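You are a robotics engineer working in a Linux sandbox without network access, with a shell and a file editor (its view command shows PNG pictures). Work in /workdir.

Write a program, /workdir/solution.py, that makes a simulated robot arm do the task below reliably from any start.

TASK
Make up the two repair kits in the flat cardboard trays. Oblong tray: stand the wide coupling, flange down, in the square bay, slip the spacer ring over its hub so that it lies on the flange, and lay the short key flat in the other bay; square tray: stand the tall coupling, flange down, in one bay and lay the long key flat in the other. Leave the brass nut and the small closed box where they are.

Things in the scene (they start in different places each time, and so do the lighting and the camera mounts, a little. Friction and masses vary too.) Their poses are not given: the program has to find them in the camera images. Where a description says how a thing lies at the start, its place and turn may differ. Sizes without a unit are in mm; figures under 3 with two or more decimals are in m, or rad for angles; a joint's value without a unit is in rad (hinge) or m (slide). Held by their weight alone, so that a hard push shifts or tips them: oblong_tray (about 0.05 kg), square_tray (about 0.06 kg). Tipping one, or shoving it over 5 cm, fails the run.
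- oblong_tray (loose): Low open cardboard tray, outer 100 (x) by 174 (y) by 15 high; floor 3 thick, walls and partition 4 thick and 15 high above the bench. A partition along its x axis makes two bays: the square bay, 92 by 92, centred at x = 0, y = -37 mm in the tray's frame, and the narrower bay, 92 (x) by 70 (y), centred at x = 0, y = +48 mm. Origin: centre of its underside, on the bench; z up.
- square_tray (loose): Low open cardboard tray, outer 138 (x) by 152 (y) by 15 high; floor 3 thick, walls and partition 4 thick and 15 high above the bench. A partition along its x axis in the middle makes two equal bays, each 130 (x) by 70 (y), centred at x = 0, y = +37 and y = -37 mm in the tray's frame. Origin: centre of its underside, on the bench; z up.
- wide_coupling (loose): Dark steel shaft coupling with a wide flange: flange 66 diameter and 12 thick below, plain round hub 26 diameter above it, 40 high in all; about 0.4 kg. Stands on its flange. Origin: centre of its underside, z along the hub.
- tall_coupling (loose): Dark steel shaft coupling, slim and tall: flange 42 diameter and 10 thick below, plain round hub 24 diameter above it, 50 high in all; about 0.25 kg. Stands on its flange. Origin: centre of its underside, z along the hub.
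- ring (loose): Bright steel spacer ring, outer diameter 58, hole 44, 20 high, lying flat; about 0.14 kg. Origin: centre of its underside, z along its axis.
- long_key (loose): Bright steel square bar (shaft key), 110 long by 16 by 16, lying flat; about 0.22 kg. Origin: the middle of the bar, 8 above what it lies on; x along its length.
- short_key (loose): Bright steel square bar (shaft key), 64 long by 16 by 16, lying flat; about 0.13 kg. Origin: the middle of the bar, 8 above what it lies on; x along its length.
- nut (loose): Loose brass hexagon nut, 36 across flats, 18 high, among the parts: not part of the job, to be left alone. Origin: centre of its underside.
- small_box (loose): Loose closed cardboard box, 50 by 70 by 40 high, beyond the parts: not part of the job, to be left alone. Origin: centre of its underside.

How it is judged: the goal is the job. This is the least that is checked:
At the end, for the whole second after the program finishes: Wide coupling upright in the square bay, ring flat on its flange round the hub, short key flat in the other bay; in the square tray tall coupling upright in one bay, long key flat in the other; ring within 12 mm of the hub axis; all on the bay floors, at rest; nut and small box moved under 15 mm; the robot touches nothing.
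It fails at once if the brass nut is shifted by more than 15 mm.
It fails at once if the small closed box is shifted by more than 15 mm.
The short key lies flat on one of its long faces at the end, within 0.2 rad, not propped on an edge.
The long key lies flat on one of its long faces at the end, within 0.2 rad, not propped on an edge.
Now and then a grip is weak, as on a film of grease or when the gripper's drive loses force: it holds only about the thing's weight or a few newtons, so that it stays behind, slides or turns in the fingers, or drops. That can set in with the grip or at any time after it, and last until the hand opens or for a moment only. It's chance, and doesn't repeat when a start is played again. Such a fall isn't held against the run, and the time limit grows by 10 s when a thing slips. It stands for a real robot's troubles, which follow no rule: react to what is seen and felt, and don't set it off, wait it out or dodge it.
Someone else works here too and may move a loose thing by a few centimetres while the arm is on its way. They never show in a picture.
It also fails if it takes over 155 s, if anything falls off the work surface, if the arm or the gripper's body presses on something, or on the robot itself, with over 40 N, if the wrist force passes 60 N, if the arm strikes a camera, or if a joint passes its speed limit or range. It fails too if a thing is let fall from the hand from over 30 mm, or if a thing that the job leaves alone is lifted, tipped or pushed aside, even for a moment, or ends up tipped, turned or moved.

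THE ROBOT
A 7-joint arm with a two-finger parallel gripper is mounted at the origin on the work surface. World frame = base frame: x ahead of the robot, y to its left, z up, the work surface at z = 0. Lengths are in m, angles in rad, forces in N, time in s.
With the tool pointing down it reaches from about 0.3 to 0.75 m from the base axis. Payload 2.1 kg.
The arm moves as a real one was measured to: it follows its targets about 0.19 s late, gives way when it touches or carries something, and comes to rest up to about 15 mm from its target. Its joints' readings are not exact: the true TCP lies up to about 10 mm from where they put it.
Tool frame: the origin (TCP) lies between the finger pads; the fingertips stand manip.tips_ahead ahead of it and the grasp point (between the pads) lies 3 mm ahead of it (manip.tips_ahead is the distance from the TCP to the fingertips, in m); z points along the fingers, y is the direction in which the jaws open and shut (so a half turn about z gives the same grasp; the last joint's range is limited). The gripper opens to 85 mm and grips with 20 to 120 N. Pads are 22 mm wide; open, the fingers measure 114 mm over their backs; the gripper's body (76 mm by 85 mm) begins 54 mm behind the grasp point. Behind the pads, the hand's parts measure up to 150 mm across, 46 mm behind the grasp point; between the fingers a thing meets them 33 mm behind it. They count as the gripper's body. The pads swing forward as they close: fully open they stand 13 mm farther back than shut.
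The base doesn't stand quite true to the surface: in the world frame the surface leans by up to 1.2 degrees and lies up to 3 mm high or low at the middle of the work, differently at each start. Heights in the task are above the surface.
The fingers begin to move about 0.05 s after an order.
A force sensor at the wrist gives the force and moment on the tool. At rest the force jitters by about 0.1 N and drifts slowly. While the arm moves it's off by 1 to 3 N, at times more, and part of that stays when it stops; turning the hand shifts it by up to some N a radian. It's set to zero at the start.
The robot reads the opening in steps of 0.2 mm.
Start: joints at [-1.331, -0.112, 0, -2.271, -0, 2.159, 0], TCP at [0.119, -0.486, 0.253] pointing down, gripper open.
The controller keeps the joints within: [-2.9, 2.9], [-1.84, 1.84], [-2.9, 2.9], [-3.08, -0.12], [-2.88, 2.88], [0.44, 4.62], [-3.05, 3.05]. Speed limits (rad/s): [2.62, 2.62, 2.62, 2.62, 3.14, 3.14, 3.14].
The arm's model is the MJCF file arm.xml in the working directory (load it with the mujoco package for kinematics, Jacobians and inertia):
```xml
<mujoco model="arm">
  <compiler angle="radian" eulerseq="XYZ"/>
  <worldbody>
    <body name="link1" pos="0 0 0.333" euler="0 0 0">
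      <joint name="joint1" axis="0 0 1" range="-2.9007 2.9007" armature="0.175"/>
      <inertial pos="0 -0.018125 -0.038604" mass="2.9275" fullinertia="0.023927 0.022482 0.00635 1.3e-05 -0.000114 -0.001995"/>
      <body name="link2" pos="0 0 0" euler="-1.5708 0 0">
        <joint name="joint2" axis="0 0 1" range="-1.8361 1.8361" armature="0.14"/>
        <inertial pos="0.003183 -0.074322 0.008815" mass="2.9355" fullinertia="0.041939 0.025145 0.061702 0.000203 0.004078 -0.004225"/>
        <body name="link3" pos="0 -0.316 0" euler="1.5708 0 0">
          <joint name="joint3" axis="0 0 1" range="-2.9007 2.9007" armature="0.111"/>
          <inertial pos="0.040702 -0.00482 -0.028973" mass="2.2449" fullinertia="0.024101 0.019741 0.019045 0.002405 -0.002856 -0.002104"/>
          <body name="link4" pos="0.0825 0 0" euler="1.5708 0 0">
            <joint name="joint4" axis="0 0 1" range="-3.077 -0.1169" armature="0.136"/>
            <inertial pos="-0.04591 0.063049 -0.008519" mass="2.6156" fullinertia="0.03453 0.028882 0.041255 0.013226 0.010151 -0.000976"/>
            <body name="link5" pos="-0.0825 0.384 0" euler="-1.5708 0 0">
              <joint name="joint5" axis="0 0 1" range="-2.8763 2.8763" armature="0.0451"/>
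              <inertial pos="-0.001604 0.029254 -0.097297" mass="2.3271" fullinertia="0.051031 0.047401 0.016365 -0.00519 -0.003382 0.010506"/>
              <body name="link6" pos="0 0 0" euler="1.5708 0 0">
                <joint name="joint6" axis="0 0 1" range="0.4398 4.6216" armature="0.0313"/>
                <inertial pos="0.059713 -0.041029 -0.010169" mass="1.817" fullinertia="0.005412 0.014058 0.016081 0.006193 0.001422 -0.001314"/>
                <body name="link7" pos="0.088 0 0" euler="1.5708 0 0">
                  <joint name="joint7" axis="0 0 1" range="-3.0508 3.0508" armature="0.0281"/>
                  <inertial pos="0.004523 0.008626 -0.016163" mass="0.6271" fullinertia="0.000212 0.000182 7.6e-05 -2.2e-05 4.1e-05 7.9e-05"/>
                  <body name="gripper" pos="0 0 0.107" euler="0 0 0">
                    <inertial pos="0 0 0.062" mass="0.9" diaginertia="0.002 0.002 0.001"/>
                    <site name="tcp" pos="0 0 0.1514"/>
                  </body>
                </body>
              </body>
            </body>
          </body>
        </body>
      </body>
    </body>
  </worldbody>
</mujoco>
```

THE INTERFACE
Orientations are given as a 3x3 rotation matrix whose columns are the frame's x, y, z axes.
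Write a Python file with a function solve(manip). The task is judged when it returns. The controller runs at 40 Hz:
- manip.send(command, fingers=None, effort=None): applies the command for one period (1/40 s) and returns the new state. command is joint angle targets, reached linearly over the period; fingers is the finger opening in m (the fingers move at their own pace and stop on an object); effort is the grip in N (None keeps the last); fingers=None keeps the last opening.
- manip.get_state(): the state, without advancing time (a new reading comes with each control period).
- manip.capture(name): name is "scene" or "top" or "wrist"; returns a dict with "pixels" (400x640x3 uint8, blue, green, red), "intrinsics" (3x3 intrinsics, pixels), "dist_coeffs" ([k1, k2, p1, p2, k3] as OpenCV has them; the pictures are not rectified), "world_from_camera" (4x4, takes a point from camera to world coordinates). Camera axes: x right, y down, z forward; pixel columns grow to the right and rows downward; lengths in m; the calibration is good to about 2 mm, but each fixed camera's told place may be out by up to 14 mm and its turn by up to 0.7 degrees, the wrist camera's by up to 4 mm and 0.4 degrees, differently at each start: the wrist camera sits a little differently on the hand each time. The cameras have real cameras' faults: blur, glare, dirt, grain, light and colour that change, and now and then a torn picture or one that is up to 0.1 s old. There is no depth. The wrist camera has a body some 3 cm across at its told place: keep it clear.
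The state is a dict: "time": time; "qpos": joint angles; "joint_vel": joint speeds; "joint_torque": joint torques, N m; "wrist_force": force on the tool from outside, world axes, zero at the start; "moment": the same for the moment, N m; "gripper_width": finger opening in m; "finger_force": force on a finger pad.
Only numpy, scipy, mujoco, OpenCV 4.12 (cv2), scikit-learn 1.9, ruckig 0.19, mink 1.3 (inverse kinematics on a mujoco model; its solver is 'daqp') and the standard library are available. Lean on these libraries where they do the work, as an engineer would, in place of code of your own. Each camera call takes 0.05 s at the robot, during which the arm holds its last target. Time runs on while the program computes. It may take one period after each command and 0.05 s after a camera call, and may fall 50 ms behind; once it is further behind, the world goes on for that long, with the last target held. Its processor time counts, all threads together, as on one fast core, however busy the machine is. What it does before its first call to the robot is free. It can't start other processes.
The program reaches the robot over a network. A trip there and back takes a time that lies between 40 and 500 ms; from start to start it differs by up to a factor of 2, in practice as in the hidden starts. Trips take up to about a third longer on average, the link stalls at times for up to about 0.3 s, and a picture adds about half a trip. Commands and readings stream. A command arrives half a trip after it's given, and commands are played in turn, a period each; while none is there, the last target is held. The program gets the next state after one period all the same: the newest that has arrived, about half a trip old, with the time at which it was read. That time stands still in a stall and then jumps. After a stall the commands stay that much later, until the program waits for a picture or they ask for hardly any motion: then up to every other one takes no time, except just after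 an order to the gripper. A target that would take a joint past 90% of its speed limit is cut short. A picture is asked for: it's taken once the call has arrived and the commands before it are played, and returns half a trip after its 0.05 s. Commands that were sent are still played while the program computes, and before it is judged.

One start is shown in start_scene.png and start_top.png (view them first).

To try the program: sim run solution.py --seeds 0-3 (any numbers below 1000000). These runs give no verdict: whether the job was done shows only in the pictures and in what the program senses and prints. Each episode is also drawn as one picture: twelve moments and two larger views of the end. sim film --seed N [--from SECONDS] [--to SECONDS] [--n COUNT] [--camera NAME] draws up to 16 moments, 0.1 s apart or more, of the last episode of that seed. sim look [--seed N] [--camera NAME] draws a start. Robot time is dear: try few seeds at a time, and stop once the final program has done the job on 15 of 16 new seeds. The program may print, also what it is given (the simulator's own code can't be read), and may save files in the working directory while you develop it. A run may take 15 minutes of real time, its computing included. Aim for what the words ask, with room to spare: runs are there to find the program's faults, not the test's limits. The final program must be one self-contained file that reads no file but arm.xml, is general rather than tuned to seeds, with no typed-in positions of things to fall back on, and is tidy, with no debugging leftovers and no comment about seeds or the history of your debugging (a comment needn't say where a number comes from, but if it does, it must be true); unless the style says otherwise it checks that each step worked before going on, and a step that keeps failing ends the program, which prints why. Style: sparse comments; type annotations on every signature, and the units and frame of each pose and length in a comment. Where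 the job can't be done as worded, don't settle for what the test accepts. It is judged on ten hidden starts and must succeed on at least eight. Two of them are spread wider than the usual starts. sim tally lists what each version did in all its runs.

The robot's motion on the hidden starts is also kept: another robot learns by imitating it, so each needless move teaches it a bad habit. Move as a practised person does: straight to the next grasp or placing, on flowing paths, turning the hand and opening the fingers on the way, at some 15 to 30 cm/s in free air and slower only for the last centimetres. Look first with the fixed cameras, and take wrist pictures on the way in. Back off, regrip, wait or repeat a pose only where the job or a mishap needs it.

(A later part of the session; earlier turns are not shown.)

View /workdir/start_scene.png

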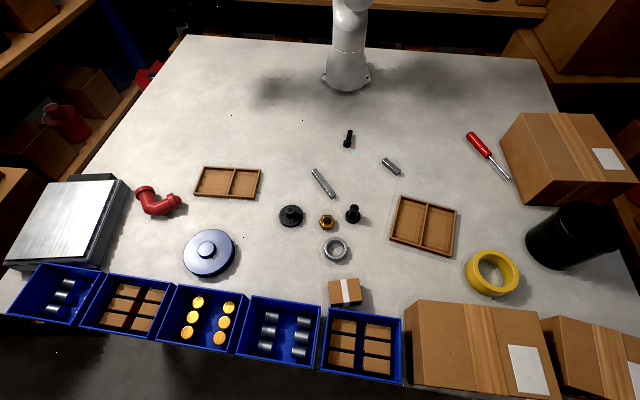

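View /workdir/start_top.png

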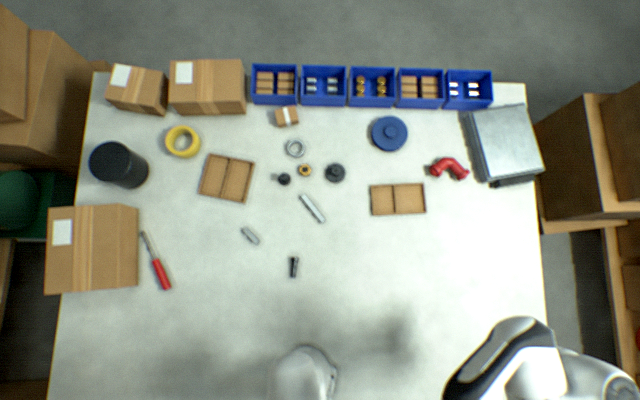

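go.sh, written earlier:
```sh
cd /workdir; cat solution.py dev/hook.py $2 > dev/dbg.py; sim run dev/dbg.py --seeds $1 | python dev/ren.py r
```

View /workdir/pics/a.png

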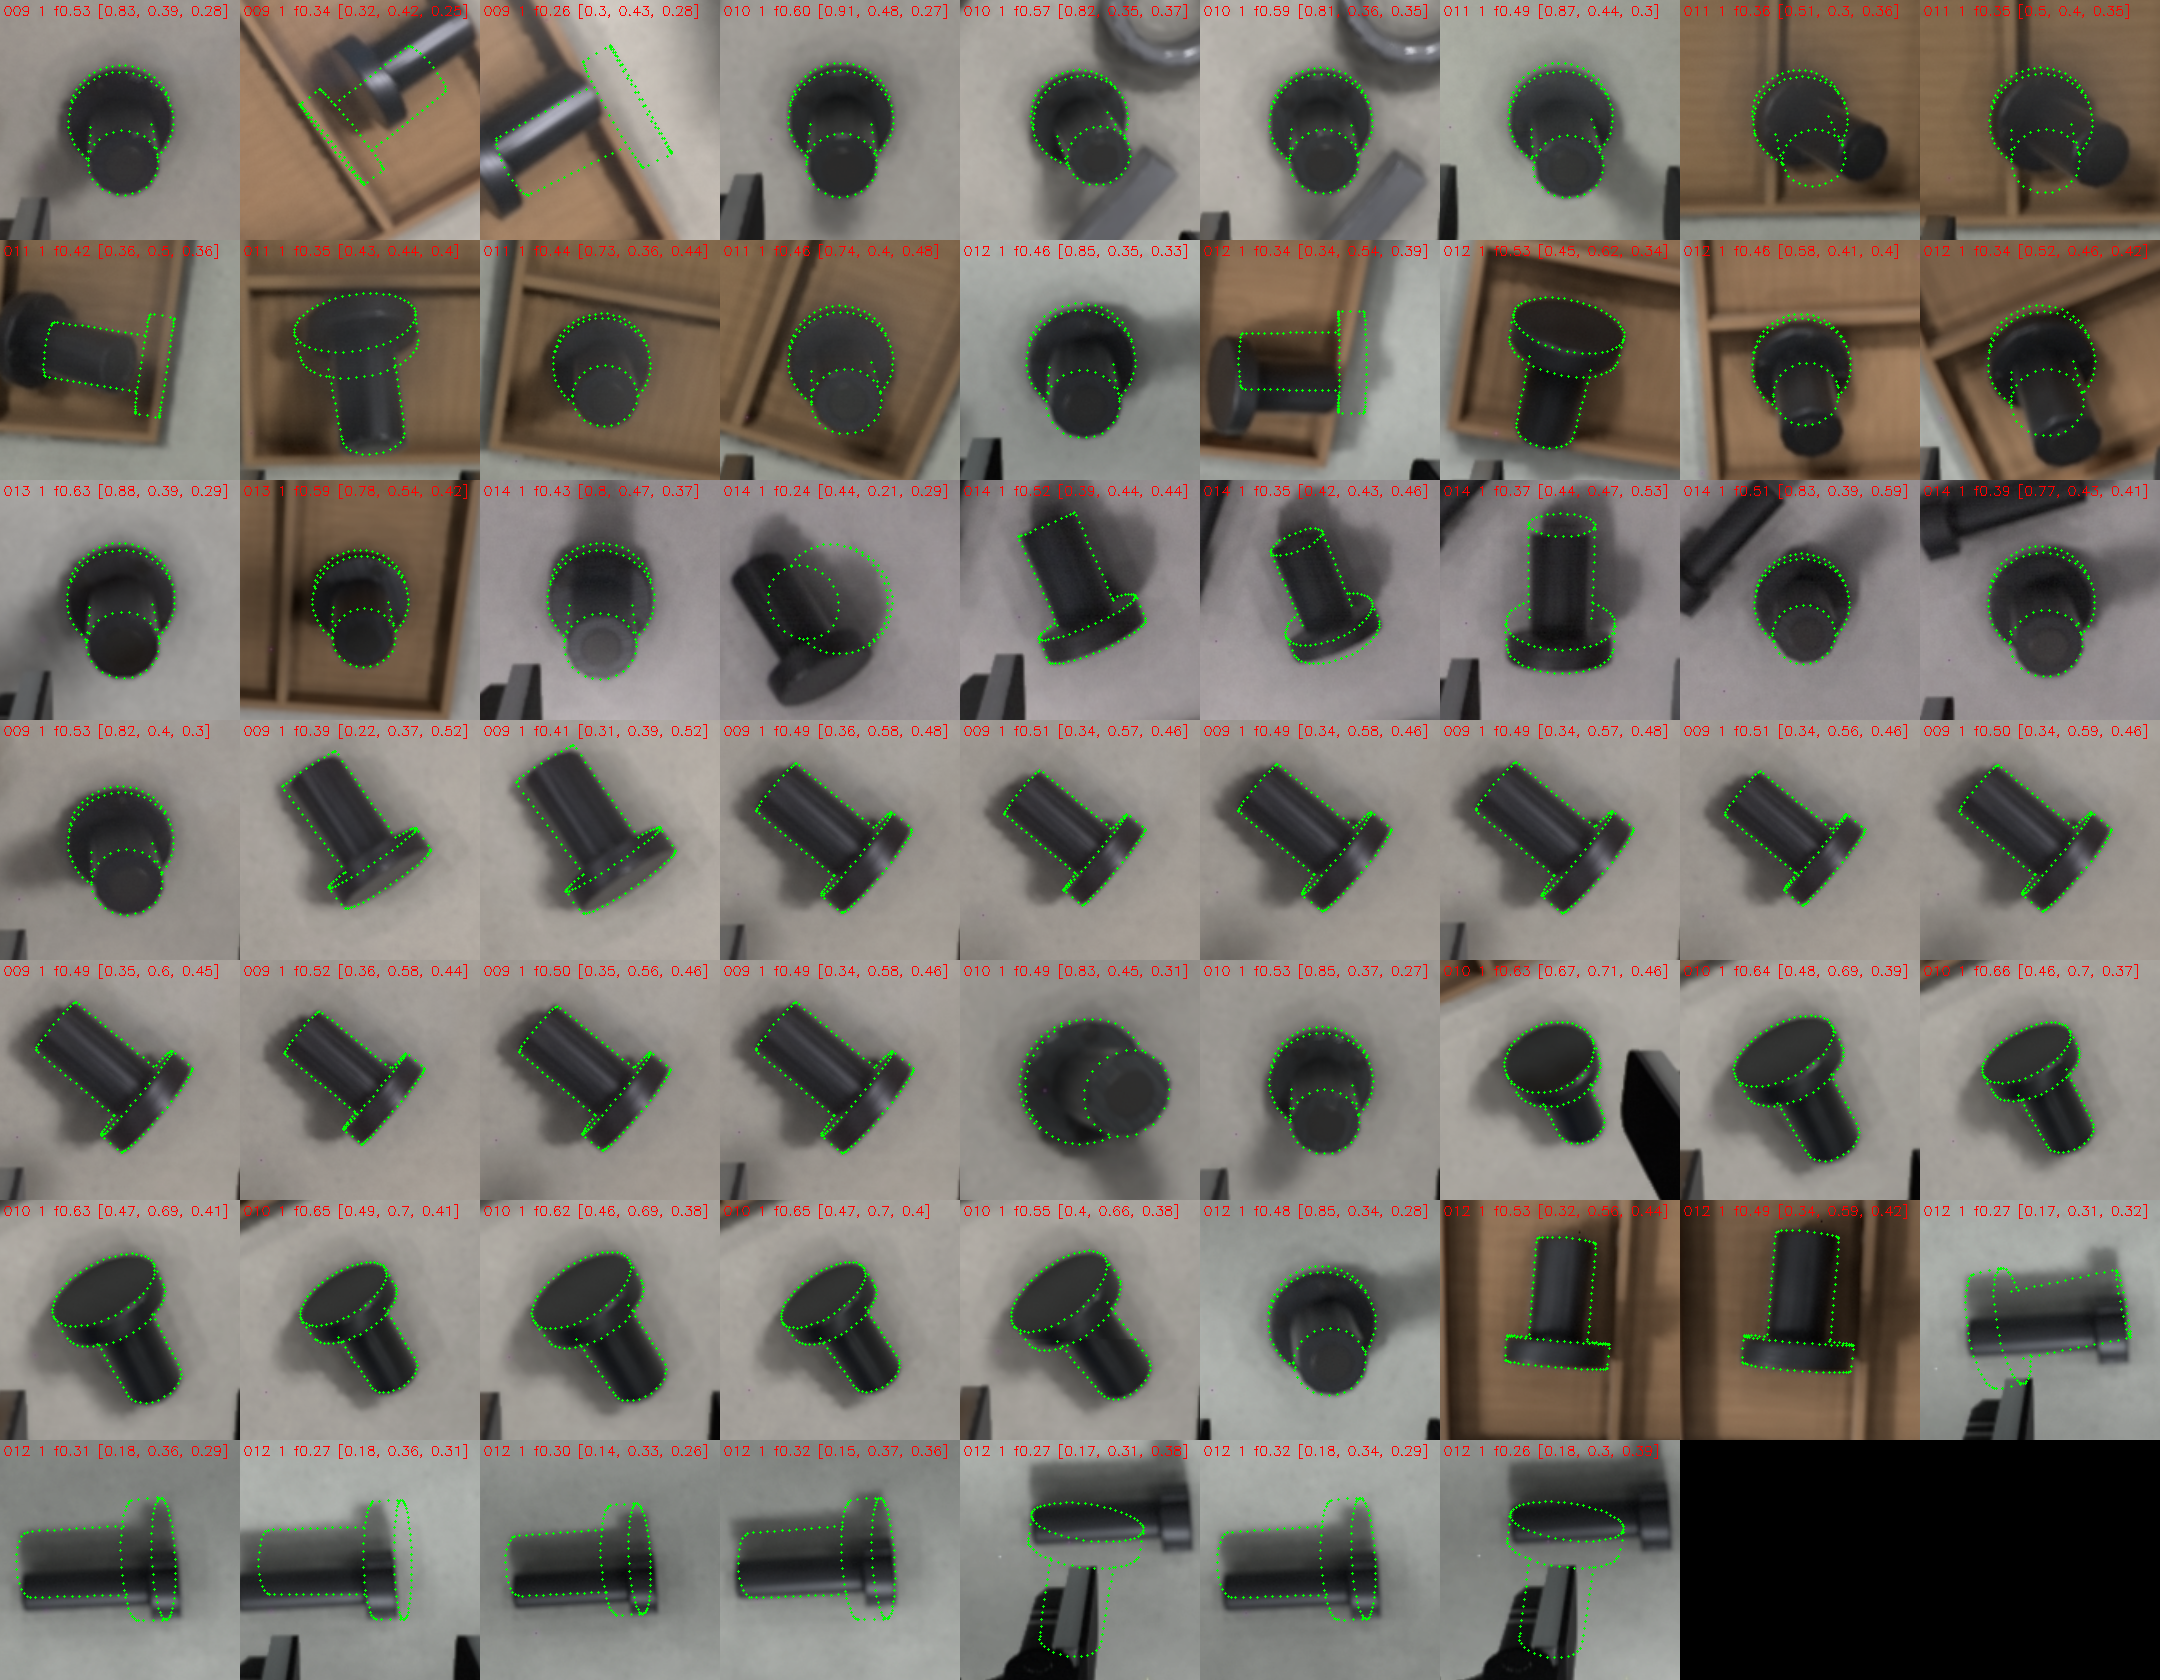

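```bash
cd /workdir && wc -l solution.py && sed -n 1,560p solution.py
```

```bash
cd /workdir && sed -n 560,900p solution.py
```

```bash
cd /workdir && sed -n '900,$p' solution.py; cat dev/go.sh dev/ed.py dev/hook.py dev/drop2.py
```

```text
1274 solution.py
"""Makes up two repair kits in their cardboard trays.

The fixed cameras give the layout. A wrist picture on each way down gives the exact pose, by fitting
the thing's edges. Grip width and the height of touch-down tell whether a step worked.

Lengths are in m, angles in rad, forces in N. A "pose" is an upright (x, y, z, yaw) in the world
frame as the arm's joint readings give it; a thing's origin is the centre of its underside.
"""
from __future__ import annotations

import itertools
from dataclasses import dataclass, field
from typing import Any, Callable, Iterable

import cv2
import mink
import mujoco
import numpy as np
import ruckig
from scipy.spatial import cKDTree

Array = np.ndarray
cv2.setNumThreads(1)


class Mishap(Exception):
    """A step went wrong and may be tried again."""


class Failure(Exception):
    """The job can't go on."""


def frame(pose: Array) -> Array:
    """4x4 (m) of an upright pose."""
    c, s = np.cos(pose[3]), np.sin(pose[3])
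    return np.array([[c, -s, 0, pose[0]], [s, c, 0, pose[1]], [0, 0, 1, pose[2]], [0, 0, 0, 1]])


def pitched(angle: float) -> Array:
    """4x4 of a turn (rad) about y."""
    c, s = np.cos(angle), np.sin(angle)
    return np.array([[c, 0, s, 0], [0, 1, 0, 0], [-s, 0, c, 0], [0, 0, 0, 1]])


def apply(transform: Array, points: Array) -> Array:
    return points @ transform[:3, :3].T + transform[:3, 3]


def wrap(angle: float, period: float = 2 * np.pi) -> float:
    return (angle + period / 2) % period - period / 2


def apart(a: Array, b: Array) -> float:
    """Level distance (m) between two poses or points."""
    return float(np.hypot(a[0] - b[0], a[1] - b[1]))


# ---------------------------------------------------------------- the things


@dataclass(frozen=True)
class Prism:
    """Upright cylinder or box, solid or a pocket (m, thing's frame)."""

    half_x: float
    half_y: float | None  # None for a cylinder of radius half_x
    bottom: float
    top: float
    y: float = 0.0
    pocket: bool = False

    def distance(self, points: Array) -> Array:
        """Signed level distance (m) from the outline to points (m, thing's frame)."""
        x, y = points[..., 0], points[..., 1] - self.y
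        if self.half_y is None:
            return np.hypot(x, y) - self.half_x
        dx, dy = np.abs(x) - self.half_x, np.abs(y) - self.half_y
        return np.hypot(np.maximum(dx, 0), np.maximum(dy, 0)) + np.minimum(np.maximum(dx, dy), 0)

    def rim(self, z: float, spacing: float) -> tuple[Array, Array]:
        """Points (m, thing's frame) and unit tangents round the outline at height z (m)."""
        if self.half_y is None:
            a = np.linspace(0, 2 * np.pi, max(10, int(2 * np.pi * self.half_x / spacing)), endpoint=False)
            xy, along = self.half_x * np.c_[np.cos(a), np.sin(a)], np.c_[-np.sin(a), np.cos(a)]
        else:
            corners = np.array([[1, 1], [-1, 1], [-1, -1], [1, -1]]) * [self.half_x, self.half_y]
            xy, along = np.empty((0, 2)), np.empty((0, 2))
            for start, side in zip(corners, np.roll(corners, -1, axis=0) - corners):
                length = np.linalg.norm(side)
                n = max(4, round(length / spacing))
                xy = np.r_[xy, start + np.outer((np.arange(n) + 0.5) / n, side)]
                along = np.r_[along, np.tile(side / length, (n, 1))]
        return np.c_[xy + [0, self.y], np.full(len(xy), z)], np.c_[along, np.zeros(len(xy))]


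@dataclass(eq=False)
class Shape:
    """A thing's body (m, thing's frame); the first prism is its foot."""

    name: str
    finish: str  # card, brass, dark or bright
    prisms: tuple[Prism, ...]
    period: float = 0.0  # rad of yaw after which it looks the same; 0 if it is round
    rims: dict[int, tuple[Array, Array]] = field(default_factory=dict)

    def __post_init__(self) -> None:
        foot = self.prisms[0]
        self.height = max(p.top for p in self.prisms)
        self.reach = float(np.hypot(foot.half_x, foot.half_y or 0.0))
        self.foot = foot.rim(0.0, 0.005)[0]
        self.crest = np.vstack([p.rim(p.top, 0.005)[0] for p in self.prisms])
        if foot.half_y is not None:
            self.skin = np.c_[np.linspace(-0.8, 0.8, 8) * foot.half_x, np.zeros(8), np.full(8, foot.top)]
        else:
            share = 0.88 if self.prisms[-1].pocket else 0.7
            self.skin = foot.rim(foot.top, 1.0)[0] * [share, share, 1]

    def gap(self, pose: Array, points: Array) -> Array:
        """Signed level distance (m) from the foot at pose to points (m, world)."""
        return self.prisms[0].distance((points - pose[:3]) @ frame(pose)[:3, :3])

    def contains(self, points: Array) -> Array:
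        """Which points (m, thing's frame) lie within the material."""
        inside = np.zeros(points.shape[:-1], bool)
        for p in self.prisms:
            level = (points[..., 2] > p.bottom - 1e-6) & (points[..., 2] < p.top + 1e-6)
            if p.pocket:
                inside &= ~(level & (p.distance(points) < 1e-5))
            else:
                inside |= level & (p.distance(points) < -1e-5)
        return inside

    def edges(self, eye: Array, count: int) -> tuple[Array, Array]:
        """Points and tangents of the edges seen from eye (m, thing's frame), about count to a rim."""
        foot = self.prisms[0]
        spacing = (2 * np.pi * foot.half_x if foot.half_y is None else 4 * (foot.half_x + foot.half_y)) / count
        if count not in self.rims:
            rims = [p.rim(p.top, spacing) for p in self.prisms]
            rims += [p.rim(0.0, spacing) for p in self.prisms if p.bottom == 0]
            self.rims[count] = np.vstack([r[0] for r in rims]), np.vstack([r[1] for r in rims])
        points, tangents = self.rims[count]
        aside = np.hypot(eye[0], eye[1]) + 1e-9
        for p in self.prisms:
            n = int((p.top - p.bottom) * aside / np.linalg.norm(eye) / spacing)
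            if p.half_y is None and not p.pocket and n:
                axis = np.outer(p.bottom + (np.arange(n) + 0.5) / n * (p.top - p.bottom), [0, 0, 1])
                flank = np.array([-eye[1], eye[0], 0]) / aside * p.half_x * 1.01
                points = np.vstack([points, axis + flank, axis - flank])
                tangents = np.vstack([tangents, np.tile([0, 0, 1], (2 * n, 1))])
        rays = eye - points
        rays /= np.linalg.norm(rays, axis=1, keepdims=True)
        steps = self.height * 1.2 * 0.62 ** np.arange(9)[:, None, None]
        seen = ~self.contains(points + steps * rays).any(axis=0)
        return points[seen], tangents[seen]

    def silhouette(self, eye: Array) -> tuple[Array, Array]:
        """Points and anticlockwise tangents of the foot prism's outline seen from eye (m, thing's frame)."""
        points, tangents = self.prisms[0].rim(0.0, 0.005)
        points[np.cross(eye - points, tangents)[:, 2] < 0, 2] = self.prisms[0].top
        return points, tangents


class Toppled(Shape):
    """A coupling on its side. Its origin is on the bench under the place to grip, x towards the hub's end."""

    def __init__(self, coupling: Shape, hold: float, propped: float) -> None:
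        """hold: m from the flange's underside to the place to grip; propped: m of wall under the hub's end."""
        flange, hub = coupling.prisms
        super().__init__(coupling.name, coupling.finish, (Prism(hub.top - hold, hub.half_x, 0, 2 * hub.half_x),), 2 * np.pi)
        self.coupling, self.hold = coupling, hold
        self.droop = np.arctan2(flange.half_x - hub.half_x - propped, hub.top - flange.top)  # rad, of the axis
        self.hold_height = flange.half_x * np.cos(self.droop) - (hold - flange.top) * np.sin(self.droop)  # m
        self.body = (frame(np.array([0, 0, self.hold_height, 0])) @ pitched(np.pi / 2 + self.droop)
                     @ frame(np.array([0, 0, -hold, 0])))
        self.skin = apply(self.body, np.array([[0, y, 0.005] for y in (-0.016, -0.008, 0.008, 0.016)]
                                              + [[0, 0, z] for z in (0.015, 0.025, 0.035, 0.045)]))

    def edges(self, eye: Array, count: int) -> tuple[Array, Array]:
        points, tangents = self.coupling.edges(apply(np.linalg.inv(self.body), eye), count)
        return apply(self.body, points), tangents @ self.body[:3, :3].T


@dataclass(frozen=True)
class Grip:
    """How a part is held."""

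    width: float  # m between the pads
    opening: float  # m between the pads on the way in
    tips: float  # m from the part's underside up to the fingertips
    mass: float  # kg


FLOOR, WALL = 0.003, 0.015  # m above the bench
OBLONG = Shape("oblong tray", "card", (
    Prism(0.050, 0.087, 0, WALL),
    Prism(0.046, 0.046, FLOOR, WALL, y=-0.037, pocket=True),
    Prism(0.046, 0.035, FLOOR, WALL, y=0.048, pocket=True)), 2 * np.pi)
SQUARE = Shape("square tray", "card", (
    Prism(0.069, 0.076, 0, WALL),
    Prism(0.065, 0.035, FLOOR, WALL, y=-0.037, pocket=True),
    Prism(0.065, 0.035, FLOOR, WALL, y=0.037, pocket=True)), np.pi)
WIDE = Shape("wide coupling", "dark", (Prism(0.033, None, 0, 0.012), Prism(0.013, None, 0.012, 0.040)))
TALL = Shape("tall coupling", "dark", (Prism(0.021, None, 0, 0.010), Prism(0.012, None, 0.010, 0.050)))
RING = Shape("ring", "bright", (Prism(0.029, None, 0, 0.020), Prism(0.022, None, 0, 0.020, pocket=True)))
LONG = Shape("long key", "bright", (Prism(0.055, 0.008, 0, 0.016),), np.pi)
SHORT = Shape("short key", "bright", (Prism(0.032, 0.008, 0, 0.016),), np.pi)
NUT = Shape("nut", "brass", (Prism(0.0195, None, 0, 0.018), Prism(0.010, None, 0.017, 0.018, pocket=True)))
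TOPPLED = (Toppled(TALL, 0.035, 0.0), Toppled(TALL, 0.035, WALL - FLOOR))
TRAYS, KEYS = (OBLONG, SQUARE), (SHORT, LONG)
GRIPS = {
    WIDE: Grip(0.026, 0.054, 0.019, 0.40),
    RING: Grip(0.058, 0.084, 0.006, 0.14),
    SHORT: Grip(0.016, 0.042, 0.005, 0.13),
    TALL: Grip(0.024, 0.052, 0.024, 0.25),
    LONG: Grip(0.016, 0.042, 0.005, 0.22),
}
SMALL = (*GRIPS, NUT)
CLUTTER_HEIGHT = 0.045  # m, assumed for whatever isn't modelled


def overlap(a: Shape, pose_a: Array, b: Shape, pose_b: Array, margin: float = 0.002) -> bool:
    """Whether the feet of two things come within margin (m) of each other."""
    if apart(pose_a, pose_b) > a.reach + b.reach + margin:
        return False
    return min(a.gap(pose_a, apply(frame(pose_b), b.foot)).min(),
               b.gap(pose_b, apply(frame(pose_a), a.foot)).min()) < margin


# ---------------------------------------------------------------- vision

GAMMA = 2.2  # blurred edges lie true only in linear light


def sample(image: Array, u: Array, v: Array) -> Array:
    return cv2.remap(image, np.asarray(u, np.float32), np.asarray(v, np.float32), cv2.INTER_LINEAR, borderMode=cv2.BORDER_REPLICATE)


def disc(radius: float, step: float) -> Array:
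    """Level shifts (m) that fill a disc."""
    line = np.arange(-round(radius / step), round(radius / step) + 1) * step
    shifts = np.dstack(np.meshgrid(line, line)).reshape(-1, 2)
    return shifts[np.hypot(*shifts.T) < radius + step / 2]


class View:
    """An undistorted picture as log brightness, warmth (red over blue) and greenness."""

    maps: dict[bytes, tuple[Array, Array]] = {}

    def __init__(self, shot: dict[str, Array]) -> None:
        self.matrix = np.array(shot["intrinsics"])
        self.pose = np.array(shot["world_from_camera"])  # 4x4, m
        key = self.matrix.tobytes()
        if key not in self.maps:
            self.maps[key] = cv2.initUndistortRectifyMap(
                self.matrix, np.array(shot["dist_coeffs"]), None, self.matrix, shot["pixels"].shape[1::-1], cv2.CV_16SC2)
        pixels = cv2.remap(shot["pixels"], *self.maps[key], cv2.INTER_LINEAR, borderMode=cv2.BORDER_REPLICATE)
        logs = np.log(np.arange(256) + 0.25 * np.median(pixels[::8, ::8]) + 1).astype(np.float32)
        self.tones = cv2.transform(cv2.LUT(pixels, logs), np.array([[0.25, 0.5, 0.25], [-1, 0, 1], [-0.5, 1, -0.5]]))
        self.clear = np.zeros(pixels.shape[:2], np.uint8)  # 1 where nothing hides the scene
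        self.clear[4:-4, 4:-4] = 1

    @property
    def eye(self) -> Array:
        return self.pose[:3, 3]

    def project(self, points: Array) -> Array:
        """Pixels of points (m, world)."""
        rays = (points - self.eye) @ self.pose[:3, :3] @ self.matrix.T
        return rays[..., :2] / np.maximum(rays[..., 2:], 1e-3)

    def hide(self, points: Array) -> None:
        """Leaves the hull of points (m, world) out of account."""
        hull = cv2.convexHull(np.clip(self.project(points), -3000, 3000).astype(np.int32))
        cv2.fillConvexPoly(self.clear, hull, 0)
        cv2.polylines(self.clear, [hull], True, 0, 9)

    def steps(self, profile: Array, warm: bool) -> Array:
        """Edge strength along rows of tones: the first rise in warmth, or else any sharp step (shadows are soft)."""
        light = np.exp(GAMMA * (profile[..., 0] - profile[..., 0].mean(axis=1, keepdims=True)))
        if warm:
            warmth = np.maximum.accumulate((profile[..., 1] - np.percentile(profile[:, 0, 1], 50)) * light, axis=1)
            return cv2.GaussianBlur(np.gradient(np.minimum(warmth, 0.6), axis=1), (7, 1), 1.2)
        slope = np.gradient(np.dstack([light / GAMMA, 0.6 * profile[..., 1]]), axis=1)
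        fine, coarse = (np.linalg.norm(cv2.GaussianBlur(slope, (13, 1), blur), axis=2) for blur in (0.8, 2.5))
        return 2 * np.maximum(fine - 0.9 * coarse, 0)

    def fit(self, edges: tuple[Array, Array], place: Callable[[Array], Array], start: Array, spread: Array,
            widths: tuple[float, ...], warm: bool = False) -> tuple[Array, Array, float]:
        """Lays edges (m, own frame) on the picture's; place maps the unknowns to a 4x4 (m, world).

        Gives the unknowns, their standard errors and the share of edge found. spread is how far each
        may stray from start; widths are the capture ranges (pixels) of the rounds.
        """
        points, tangents = edges
        values = np.array(start, float)
        for width in widths:
            body = place(values)
            pixels = self.project(apply(body, points))
            along = self.project(apply(body, points + 1e-4 * tangents)) - pixels
            along /= np.linalg.norm(along, axis=1, keepdims=True) + 1e-9
            normals = along[:, ::-1] * [1, -1]
            reach = 32 if warm else int(2 * width) + 5
            across = np.arange(-reach, reach + 1)
            line = (pixels[:, None] + across[:, None] * normals[:, None]).transpose(2, 0, 1).astype(np.float32)
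            strength = self.steps(sum(sample(self.tones, *(line + k * along.T[..., None])) for k in (-2, 0, 2)) / 3, warm)
            left, middle, right = strength[:, :-2], strength[:, 1:-1], strength[:, 2:]
            clear = sample(self.clear, *line[..., 1:-1]) > 0
            seen = clear[:, reach - 1]
            peaks = middle * ((middle > left) & (middle >= right) & clear & seen[:, None])
            offsets = across[1:-1] + 0.5 * (right - left) * (peaks > 0) / np.maximum(2 * middle - left - right, 1e-9)
< truncated lines 314-332 >
...0.35 else None
        if shape in KEYS:
            pose, distinct = self.top_face(shape, pose, 2 if level else 5)
            return (pose, np.inf) if distinct > 0.58 else None
        edges, shifts = shape.edges(eye, 50), disc(0.010, 0.005)
        starts = pose + np.c_[shifts, np.zeros((len(shifts), 2))]
        pose = max((self.fit(edges, frame, start, spread, (4, 3, 2)) for start in starts), key=lambda f: f[2])[0]
        pose, errors, found = self.fit(edges, frame, pose, spread, (2, 1.5, 1.5))
        return (pose, errors[2]) if found > 0.18 else None

    def shows(self, points: Array) -> float:
        """The share of points (m, world) that are in clear view."""
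        return float(sample(self.clear, *self.project(points).T[:, None]).mean())

    def top_face(self, key: Shape, pose: Array, slack: int) -> tuple[Array, float]:
        """Tells a key from its shadow near a rough pose; gives the pose and how distinct (0 to 1) the face is.

        The top face has sharp steps on all four sides, is grey, and is seldom darker than the shadow.
        Its ends may be off by slack half millimetres.
        """
        cell, bar = 0.0005, key.prisms[0]
        long, wide = round(bar.half_x / cell), round(bar.half_y / cell)
        rows, columns = long + 60, wide + 56

        def patch(image: Array, at: Array) -> Array:
            body = frame(at)
            corner = apply(body, np.array([-rows * cell, -columns * cell, bar.top])) - self.eye
            warp = self.matrix @ self.pose[:3, :3].T @ np.c_[body[:3, 1] * cell, body[:3, 0] * cell, corner]
            return cv2.warpPerspective(image, warp, (2 * columns + 1, 2 * rows + 1), flags=cv2.INTER_LINEAR | cv2.WARP_INVERSE_MAP)

        def sharp(tones: Array, clear: Array, run: int, play: int) -> Array:
            """Strength (0 to 1) of steps across the columns that keep on for run rows."""
            slope = cv2.blur(cv2.Sobel(tones, -1, 1, 0, ksize=1, scale=0.5) * clear[..., None], (1, run))
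            fine, coarse = (np.linalg.norm(cv2.GaussianBlur(slope, (19, 1), blur), axis=2) for blur in (1.0, 3.5))
            strength = cv2.dilate(np.maximum(fine - 0.8 * coarse, 0), np.ones((1, 2 * play + 1)))
            return np.where(cv2.blur(clear, (7, run)) > 0.4, strength / (strength + 0.004), 0.5)

        for _ in range(2):
            light, clear = cv2.GaussianBlur(patch(self.tones, pose)[..., 0], (0, 0), 1.5), patch(self.clear, pose)
            slopes = (cv2.Sobel(light, -1, 1, 0) + 1j * cv2.Sobel(light, -1, 0, 1))[clear > 0]
            tilts = np.angle(slopes ** 2) / 2
            pose = pose - [0, 0, 0, np.average(tilts, weights=np.abs(slopes) ** 2 * np.exp(-(tilts / 0.15) ** 2) + 1e-12)]
        tones, clear = patch(self.tones, pose), patch(self.clear, pose).astype(np.float32)
        sides = cv2.blur(sharp(tones, clear, 41, 1), (1, 2 * long - 41))
        ends = sharp(cv2.transpose(tones), clear.T, 2 * wide - 7, slack).T
        a, c = np.mgrid[long + 6:2 * rows - long - 5, wide + 6:2 * columns - wide - 5]
        distinct = (sides[a, c - wide] * sides[a, c + wide] * ends[a - long, c] * ends[a + long, c] + 1e-9) ** 0.25
        face = (2 * wide - 5, 2 * long)
        shade, warm, _ = (cv2.blur(tones * clear[..., None], face)[a, c] / (cv2.blur(clear, face)[a, c, None] + 1e-3)).transpose(2, 0, 1)
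        merit = distinct + 0.3 * np.minimum(shade - np.median(tones[..., 0][clear > 0]), 0) - np.maximum(warm - warm.min() - 0.1, 0)
        best = np.unravel_index(merit.argmax(), merit.shape)
        centre = apply(frame(pose), np.array([a[best] - rows, c[best] - columns, 0]) * cell)
        return np.r_[centre, pose[3]], float(merit[best])


class Plan:
    """A view redrawn on a level plane: columns along world x, rows along world y."""

    def __init__(self, view: View, low: Array, high: Array, z: float, cell: float) -> None:
        """low, high: corners (m, world xy); z: the plane's height (m, world); cell: pixel size (m)."""
        self.eye, self.low, self.z, self.cell = view.eye, low, z, cell
        size = tuple(np.ceil((high - low) / cell).astype(int))
        warp = view.matrix @ view.pose[:3, :3].T @ np.c_[[cell, 0, 0], [0, cell, 0], np.r_[low, z] - view.eye]
        flags = cv2.INTER_LINEAR | cv2.WARP_INVERSE_MAP
        finer = cell * view.matrix[0, 0] / (view.eye[2] - z)
        source = cv2.blur(view.tones, (3, 3)) if finer > 1.5 else view.tones
        tones = cv2.warpPerspective(source, warp, size, flags=flags, borderMode=cv2.BORDER_REPLICATE)
        self.clear = cv2.warpPerspective(view.clear, warp, size, flags=flags).astype(np.float32)
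        self.clear[[0, -1]] = self.clear[:, [0, -1]] = 0
        smooth = cv2.GaussianBlur(tones, (0, 0), 0.9)
        gx, gy = cv2.Sobel(smooth, -1, 1, 0, scale=0.125), cv2.Sobel(smooth, -1, 0, 1, scale=0.125)
        xx, yy, xy = (cv2.transform(p, np.array([[1, 0.5, 0.15]])) for p in (gx * gx, gy * gy, gx * gy))
        energy = xx + yy
        grain = 5 * np.median(energy[::3, ::3]) + 0.012 ** 2
        gain = self.clear / (0.6 * energy + 0.6 * cv2.GaussianBlur(energy, (0, 0), 2.5) + grain)
        # Directions as doubled angles, so that it doesn't matter which side of an edge is brighter.
        self.edges = cv2.merge([(xx - yy) * gain, 2 * xy * gain, self.clear])
        self.contrast = (smooth - self.bench(tones)) * self.clear[..., None]
        self.warmth = cv2.morphologyEx(np.clip(self.contrast[..., 1] / 0.25, 0, 1), cv2.MORPH_CLOSE, np.ones((9, 9)))

    def bench(self, tones: Array) -> Array:
        """The bare bench's tones, carried on under the things."""
        small = cv2.resize(tones, None, fx=self.cell / 0.008, fy=self.cell / 0.008, interpolation=cv2.INTER_AREA)
        clear = cv2.resize(self.clear, small.shape[1::-1], interpolation=cv2.INTER_AREA) > 0.99
        grey = clear & (np.abs(small[..., 1] - np.percentile(small[..., 1][clear], 30)) < 0.15)
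        bare, usual = grey, np.median(small[grey], axis=0)
        for _ in range(3):
            sums = cv2.GaussianBlur(np.dstack([small * bare[..., None], bare]), (0, 0), 4.0)
            level = (sums[..., :3] + 1e-3 * usual) / (sums[..., 3:] + 1e-3)
            bare = grey & (np.abs(small[..., 0] - level[..., 0]) < 0.15)
        return cv2.resize(level, tones.shape[1::-1])

    def cast(self, points: Array) -> tuple[Array, Array]:
        """Pixels of points (m, world), and the pixels each moves per m of level shift."""
        scale = (self.eye[2] - self.z) / (self.eye[2] - points[:, 2:])
        return (self.eye[:2] + (points[:, :2] - self.eye[:2]) * scale - self.low) / self.cell, scale / self.cell

    def read(self, image: Array, points: Array, shifts: Array) -> Array:
        """The image under points (m, world), a row for each of shifts (m, world xy)."""
        pixels, scale, shifts = (a.astype(np.float32) for a in (*self.cast(points), shifts))
        return sample(image, pixels[:, 0] + shifts[:, :1] * scale.T, pixels[:, 1] + shifts[:, 1:] * scale.T)

    def score(self, shape: Shape, body: Array, shifts: Array) -> Array:
        """How well the shape fits at body (4x4, m, world), moved by each of shifts (m, world xy)."""
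        points, tangents = shape.edges((self.eye - body[:3, 3]) @ body[:3, :3], 36 if shape in TRAYS else 22)
        points, tangents = apply(body, points), tangents @ body[:3, :3].T
        along = self.cast(points + 1e-3 * tangents)[0] - self.cast(points)[0]
        angle = 2 * np.arctan2(along[:, 1], along[:, 0])
        weights = np.zeros((len(points), 3, 2), np.float32)
        weights[:, 0, 0], weights[:, 1, 0], weights[:, 2, 1] = -np.cos(angle), -np.sin(angle), 1
        agree, seen = (self.read(self.edges, points, shifts).reshape(len(shifts), -1) @ weights.reshape(-1, 2)).T
        return agree / (0.75 * seen + 0.25 * len(points)) - 0.35 * self.misfit(shape, body, shifts)

    def mean(self, image: Array, points: Array, shifts: Array) -> Array:
        """The image's mean over those of points (m, world) that show, for each of shifts (m, world xy)."""
        shown = np.maximum(self.read(self.clear, points, shifts).sum(axis=1), 1)
        return np.einsum("ij...->...i", self.read(image, points, shifts)) / shown

    def misfit(self, shape: Shape, body: Array, shifts: Array) -> Array:
        """How badly the colours suit the shape's finish; about 0 if they do."""
        if shape.finish == "card":
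            points, tangents = (a[::3] for a in shape.silhouette((self.eye - body[:3, 3]) @ body[:3, :3]))
            inward = 0.003 * np.cross([0, 0, 1], tangents)
            inner, outer = (self.mean(self.warmth, apply(body, points + side * inward), shifts) for side in (1, -1))
            return 2.5 * (0.6 - inner + outer)
        bright, warm, _ = self.mean(self.contrast, apply(body, shape.skin), shifts)
        if shape.finish == "brass":
            return np.clip(1 - warm / 0.25, 0, 1.5)
        tint = np.clip(np.abs(warm) * np.exp(np.minimum(bright, 0)) / 0.2 - 0.5, 0, 1)
        return tint + np.clip(1 + bright / 0.5, 0, 1) * (shape.finish == "dark")


Match = tuple[float, Array]  # score, pose


def search(plans: list[Plan], shape: Shape, pose: Array, shifts: Array, turns: Array, cost: Array | float = 0.0) -> Match:
    """The best match among pose moved by shifts (m, world xy), each at a cost, and turns (rad)."""
    turns = turns if shape.period else np.zeros(1)
    scores = np.array([sum(p.score(shape, frame(pose + [0, 0, 0, t]), shifts) for p in plans) for t in turns]) / len(plans)
    i, j = np.unravel_index((scores - cost).argmax(), scores.shape)
    return float(scores[i, j]), pose + np.r_[shifts[j], 0, turns[i]]


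def assign(options: dict[Shape, list[Match]]) -> dict[Shape, Array]:
    """A pose for each shape, with the best total score and no overlaps."""
    best: list[tuple[float, dict[Shape, Array]]] = [(0.0, {})]
    for shape, matches in options.items():
        grown = [(total + score, {**poses, shape: pose}) for total, poses in best for score, pose in matches
                 if score > 0.15 and not any(overlap(shape, pose, other, at) for other, at in poses.items())]
        best = sorted(grown + best, key=lambda g: -g[0])[:25]
    return best[0][1]


class Survey:
    """The layout as the two fixed cameras see it."""

    LOW, HIGH, CELL = np.array([0.20, -0.58]), np.array([0.82, 0.58]), 0.004  # m, world xy: within the arm's reach

    def __init__(self, views: list[View]) -> None:
        self.plans = [Plan(v, self.LOW, self.HIGH, 0.01, 0.002) for v in views]
        self.register()
        xy = np.dstack(np.meshgrid(*(np.arange(lo, hi, self.CELL) for lo, hi in zip(self.LOW, self.HIGH))))
        self.spots = np.dstack([xy, np.zeros(xy.shape[:2])])  # m, world
        places = [((xy - p.low) / p.cell).transpose(2, 0, 1) for p in self.plans]
        self.contrast = np.array([sample(p.contrast, *at) for p, at in zip(self.plans, places)])
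        self.edges = np.array([sample(p.edges, *at)[..., :2] @ [1, 1j] for p, at in zip(self.plans, places)])
        self.tinted = np.linalg.norm(self.contrast[..., 1:], axis=3).min(axis=0) > 0.13
        strength = cv2.blur(np.abs(self.edges).mean(axis=0), (3, 3))
        self.busy = cv2.morphologyEx(strength, cv2.MORPH_CLOSE, np.ones((7, 7))) > 0.25
        shades = [s / np.percentile(s[self.busy & ~self.tinted], 97) for s in -self.contrast[..., 0]]
        self.darkness = cv2.blur(np.mean(shades, axis=0), (5, 5))  # about 1 on dark steel

    def register(self) -> None:
        """Shifts the two plans, whose cameras' told poses disagree, to meet half way."""
        marks = [cv2.GaussianBlur(np.tanh(2 * np.linalg.norm(p.contrast, axis=2)), (0, 0), 1.5) for p in self.plans]
        match = cv2.matchTemplate(marks[1][30:-30, :-20], marks[0][60:-60, 30:-50], cv2.TM_CCOEFF_NORMED)
        shift = (np.array(cv2.minMaxLoc(match)[3]) - 30) * self.plans[0].cell
        for plan, share in zip(self.plans, (0.5, -0.5)):
            plan.eye, plan.low = plan.eye + np.r_[share * shift, 0], plan.low + share * shift

    def polish(self, shape: Shape, pose: Array) -> Match:
        """Lets each camera settle on its own near pose, and takes the mean."""
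        turns = np.array([-0.1, 0, 0.1]) * min(1, 0.04 / shape.reach)
        scores, poses = zip(*(search([p], shape, pose, disc(0.008, 0.002), turns) for p in self.plans))
        return float(np.mean(scores)), np.mean(poses, axis=0)

    def trays(self) -> dict[Shape, Array]:
        warmth = np.clip(self.contrast[..., 1] / 0.25, 0, 1).mean(axis=0)
        card = cv2.GaussianBlur(cv2.erode(warmth, np.ones((7, 7)), borderValue=0), (0, 0), 8)
        options: dict[Shape, list[Match]] = {tray: [] for tray in TRAYS}
        while card.max() > 0.3:
            centre = self.spots.reshape(-1, 3)[card.argmax()]
            near = np.linalg.norm(self.spots - centre, axis=2) < 0.11
            card[near] = 0
            yaw = np.angle(np.sum(self.edges[:, near] ** 2)) / 4
            for tray in TRAYS:
                turns = np.arange(0, tray.period - 0.1, np.pi / 2)
                pose = search(self.plans, tray, np.r_[centre, yaw], disc(0.03, 0.003), turns)[1]
                options[tray].append(self.polish(tray, pose))
        return assign(options)

    def parts(self, shapes: Iterable[Shape], known: dict[Shape, Array]) -> dict[Shape, Array]:
        """Poses of shapes on the open bench, away from the known things."""
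        room = np.min([shape.gap(pose, self.spots) for shape, pose in known.items()] + [np.ones(self.busy.shape)], axis=0)
        free = self.busy & (np.linalg.norm(self.spots, axis=2) < 0.79) & (room > 0.008)
        count, labels = cv2.connectedComponents(cv2.erode(free.astype(np.uint8), np.ones((3, 3)), borderValue=0))
        patches = []
        for label in range(1, count):
            blob = self.spots[labels == label]
            tiles = np.floor((blob - blob.min(axis=0)) / 0.13) @ [1, 100, 0]
            patches += [blob[tiles == tile] for tile in np.unique(tiles)]
        patches = [p for p in patches if len(p) >= 8]
        options = {}
        for shape in shapes:
            matches = sorted((m for patch in patches for m in self.peaks(shape, patch)), key=lambda m: -m[0])
            polished = [self.polish(shape, pose) for _, pose in matches[:10 if shape in KEYS else 4]]
            options[shape] = [(score - self.doubt(shape, pose, room > 0.012), pose) for score, pose in polished]
        return assign(options)

    def peaks(self, shape: Shape, patch: Array) -> list[Match]:
        """Up to two distinct matches centred on a patch of spots (m, world)."""
        centre, matches = patch.mean(axis=0), []
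        while len(matches) < 2 and len(patch):
            score, pose = search(self.plans, shape, np.r_[centre, 0], (patch - centre)[:, :2], np.arange(14) * np.pi / 14)
            if score < 0.2:
                break
            matches.append((score, pose))
            patch = patch[np.linalg.norm(patch - pose[:3], axis=1) > 0.04]
        return matches
```

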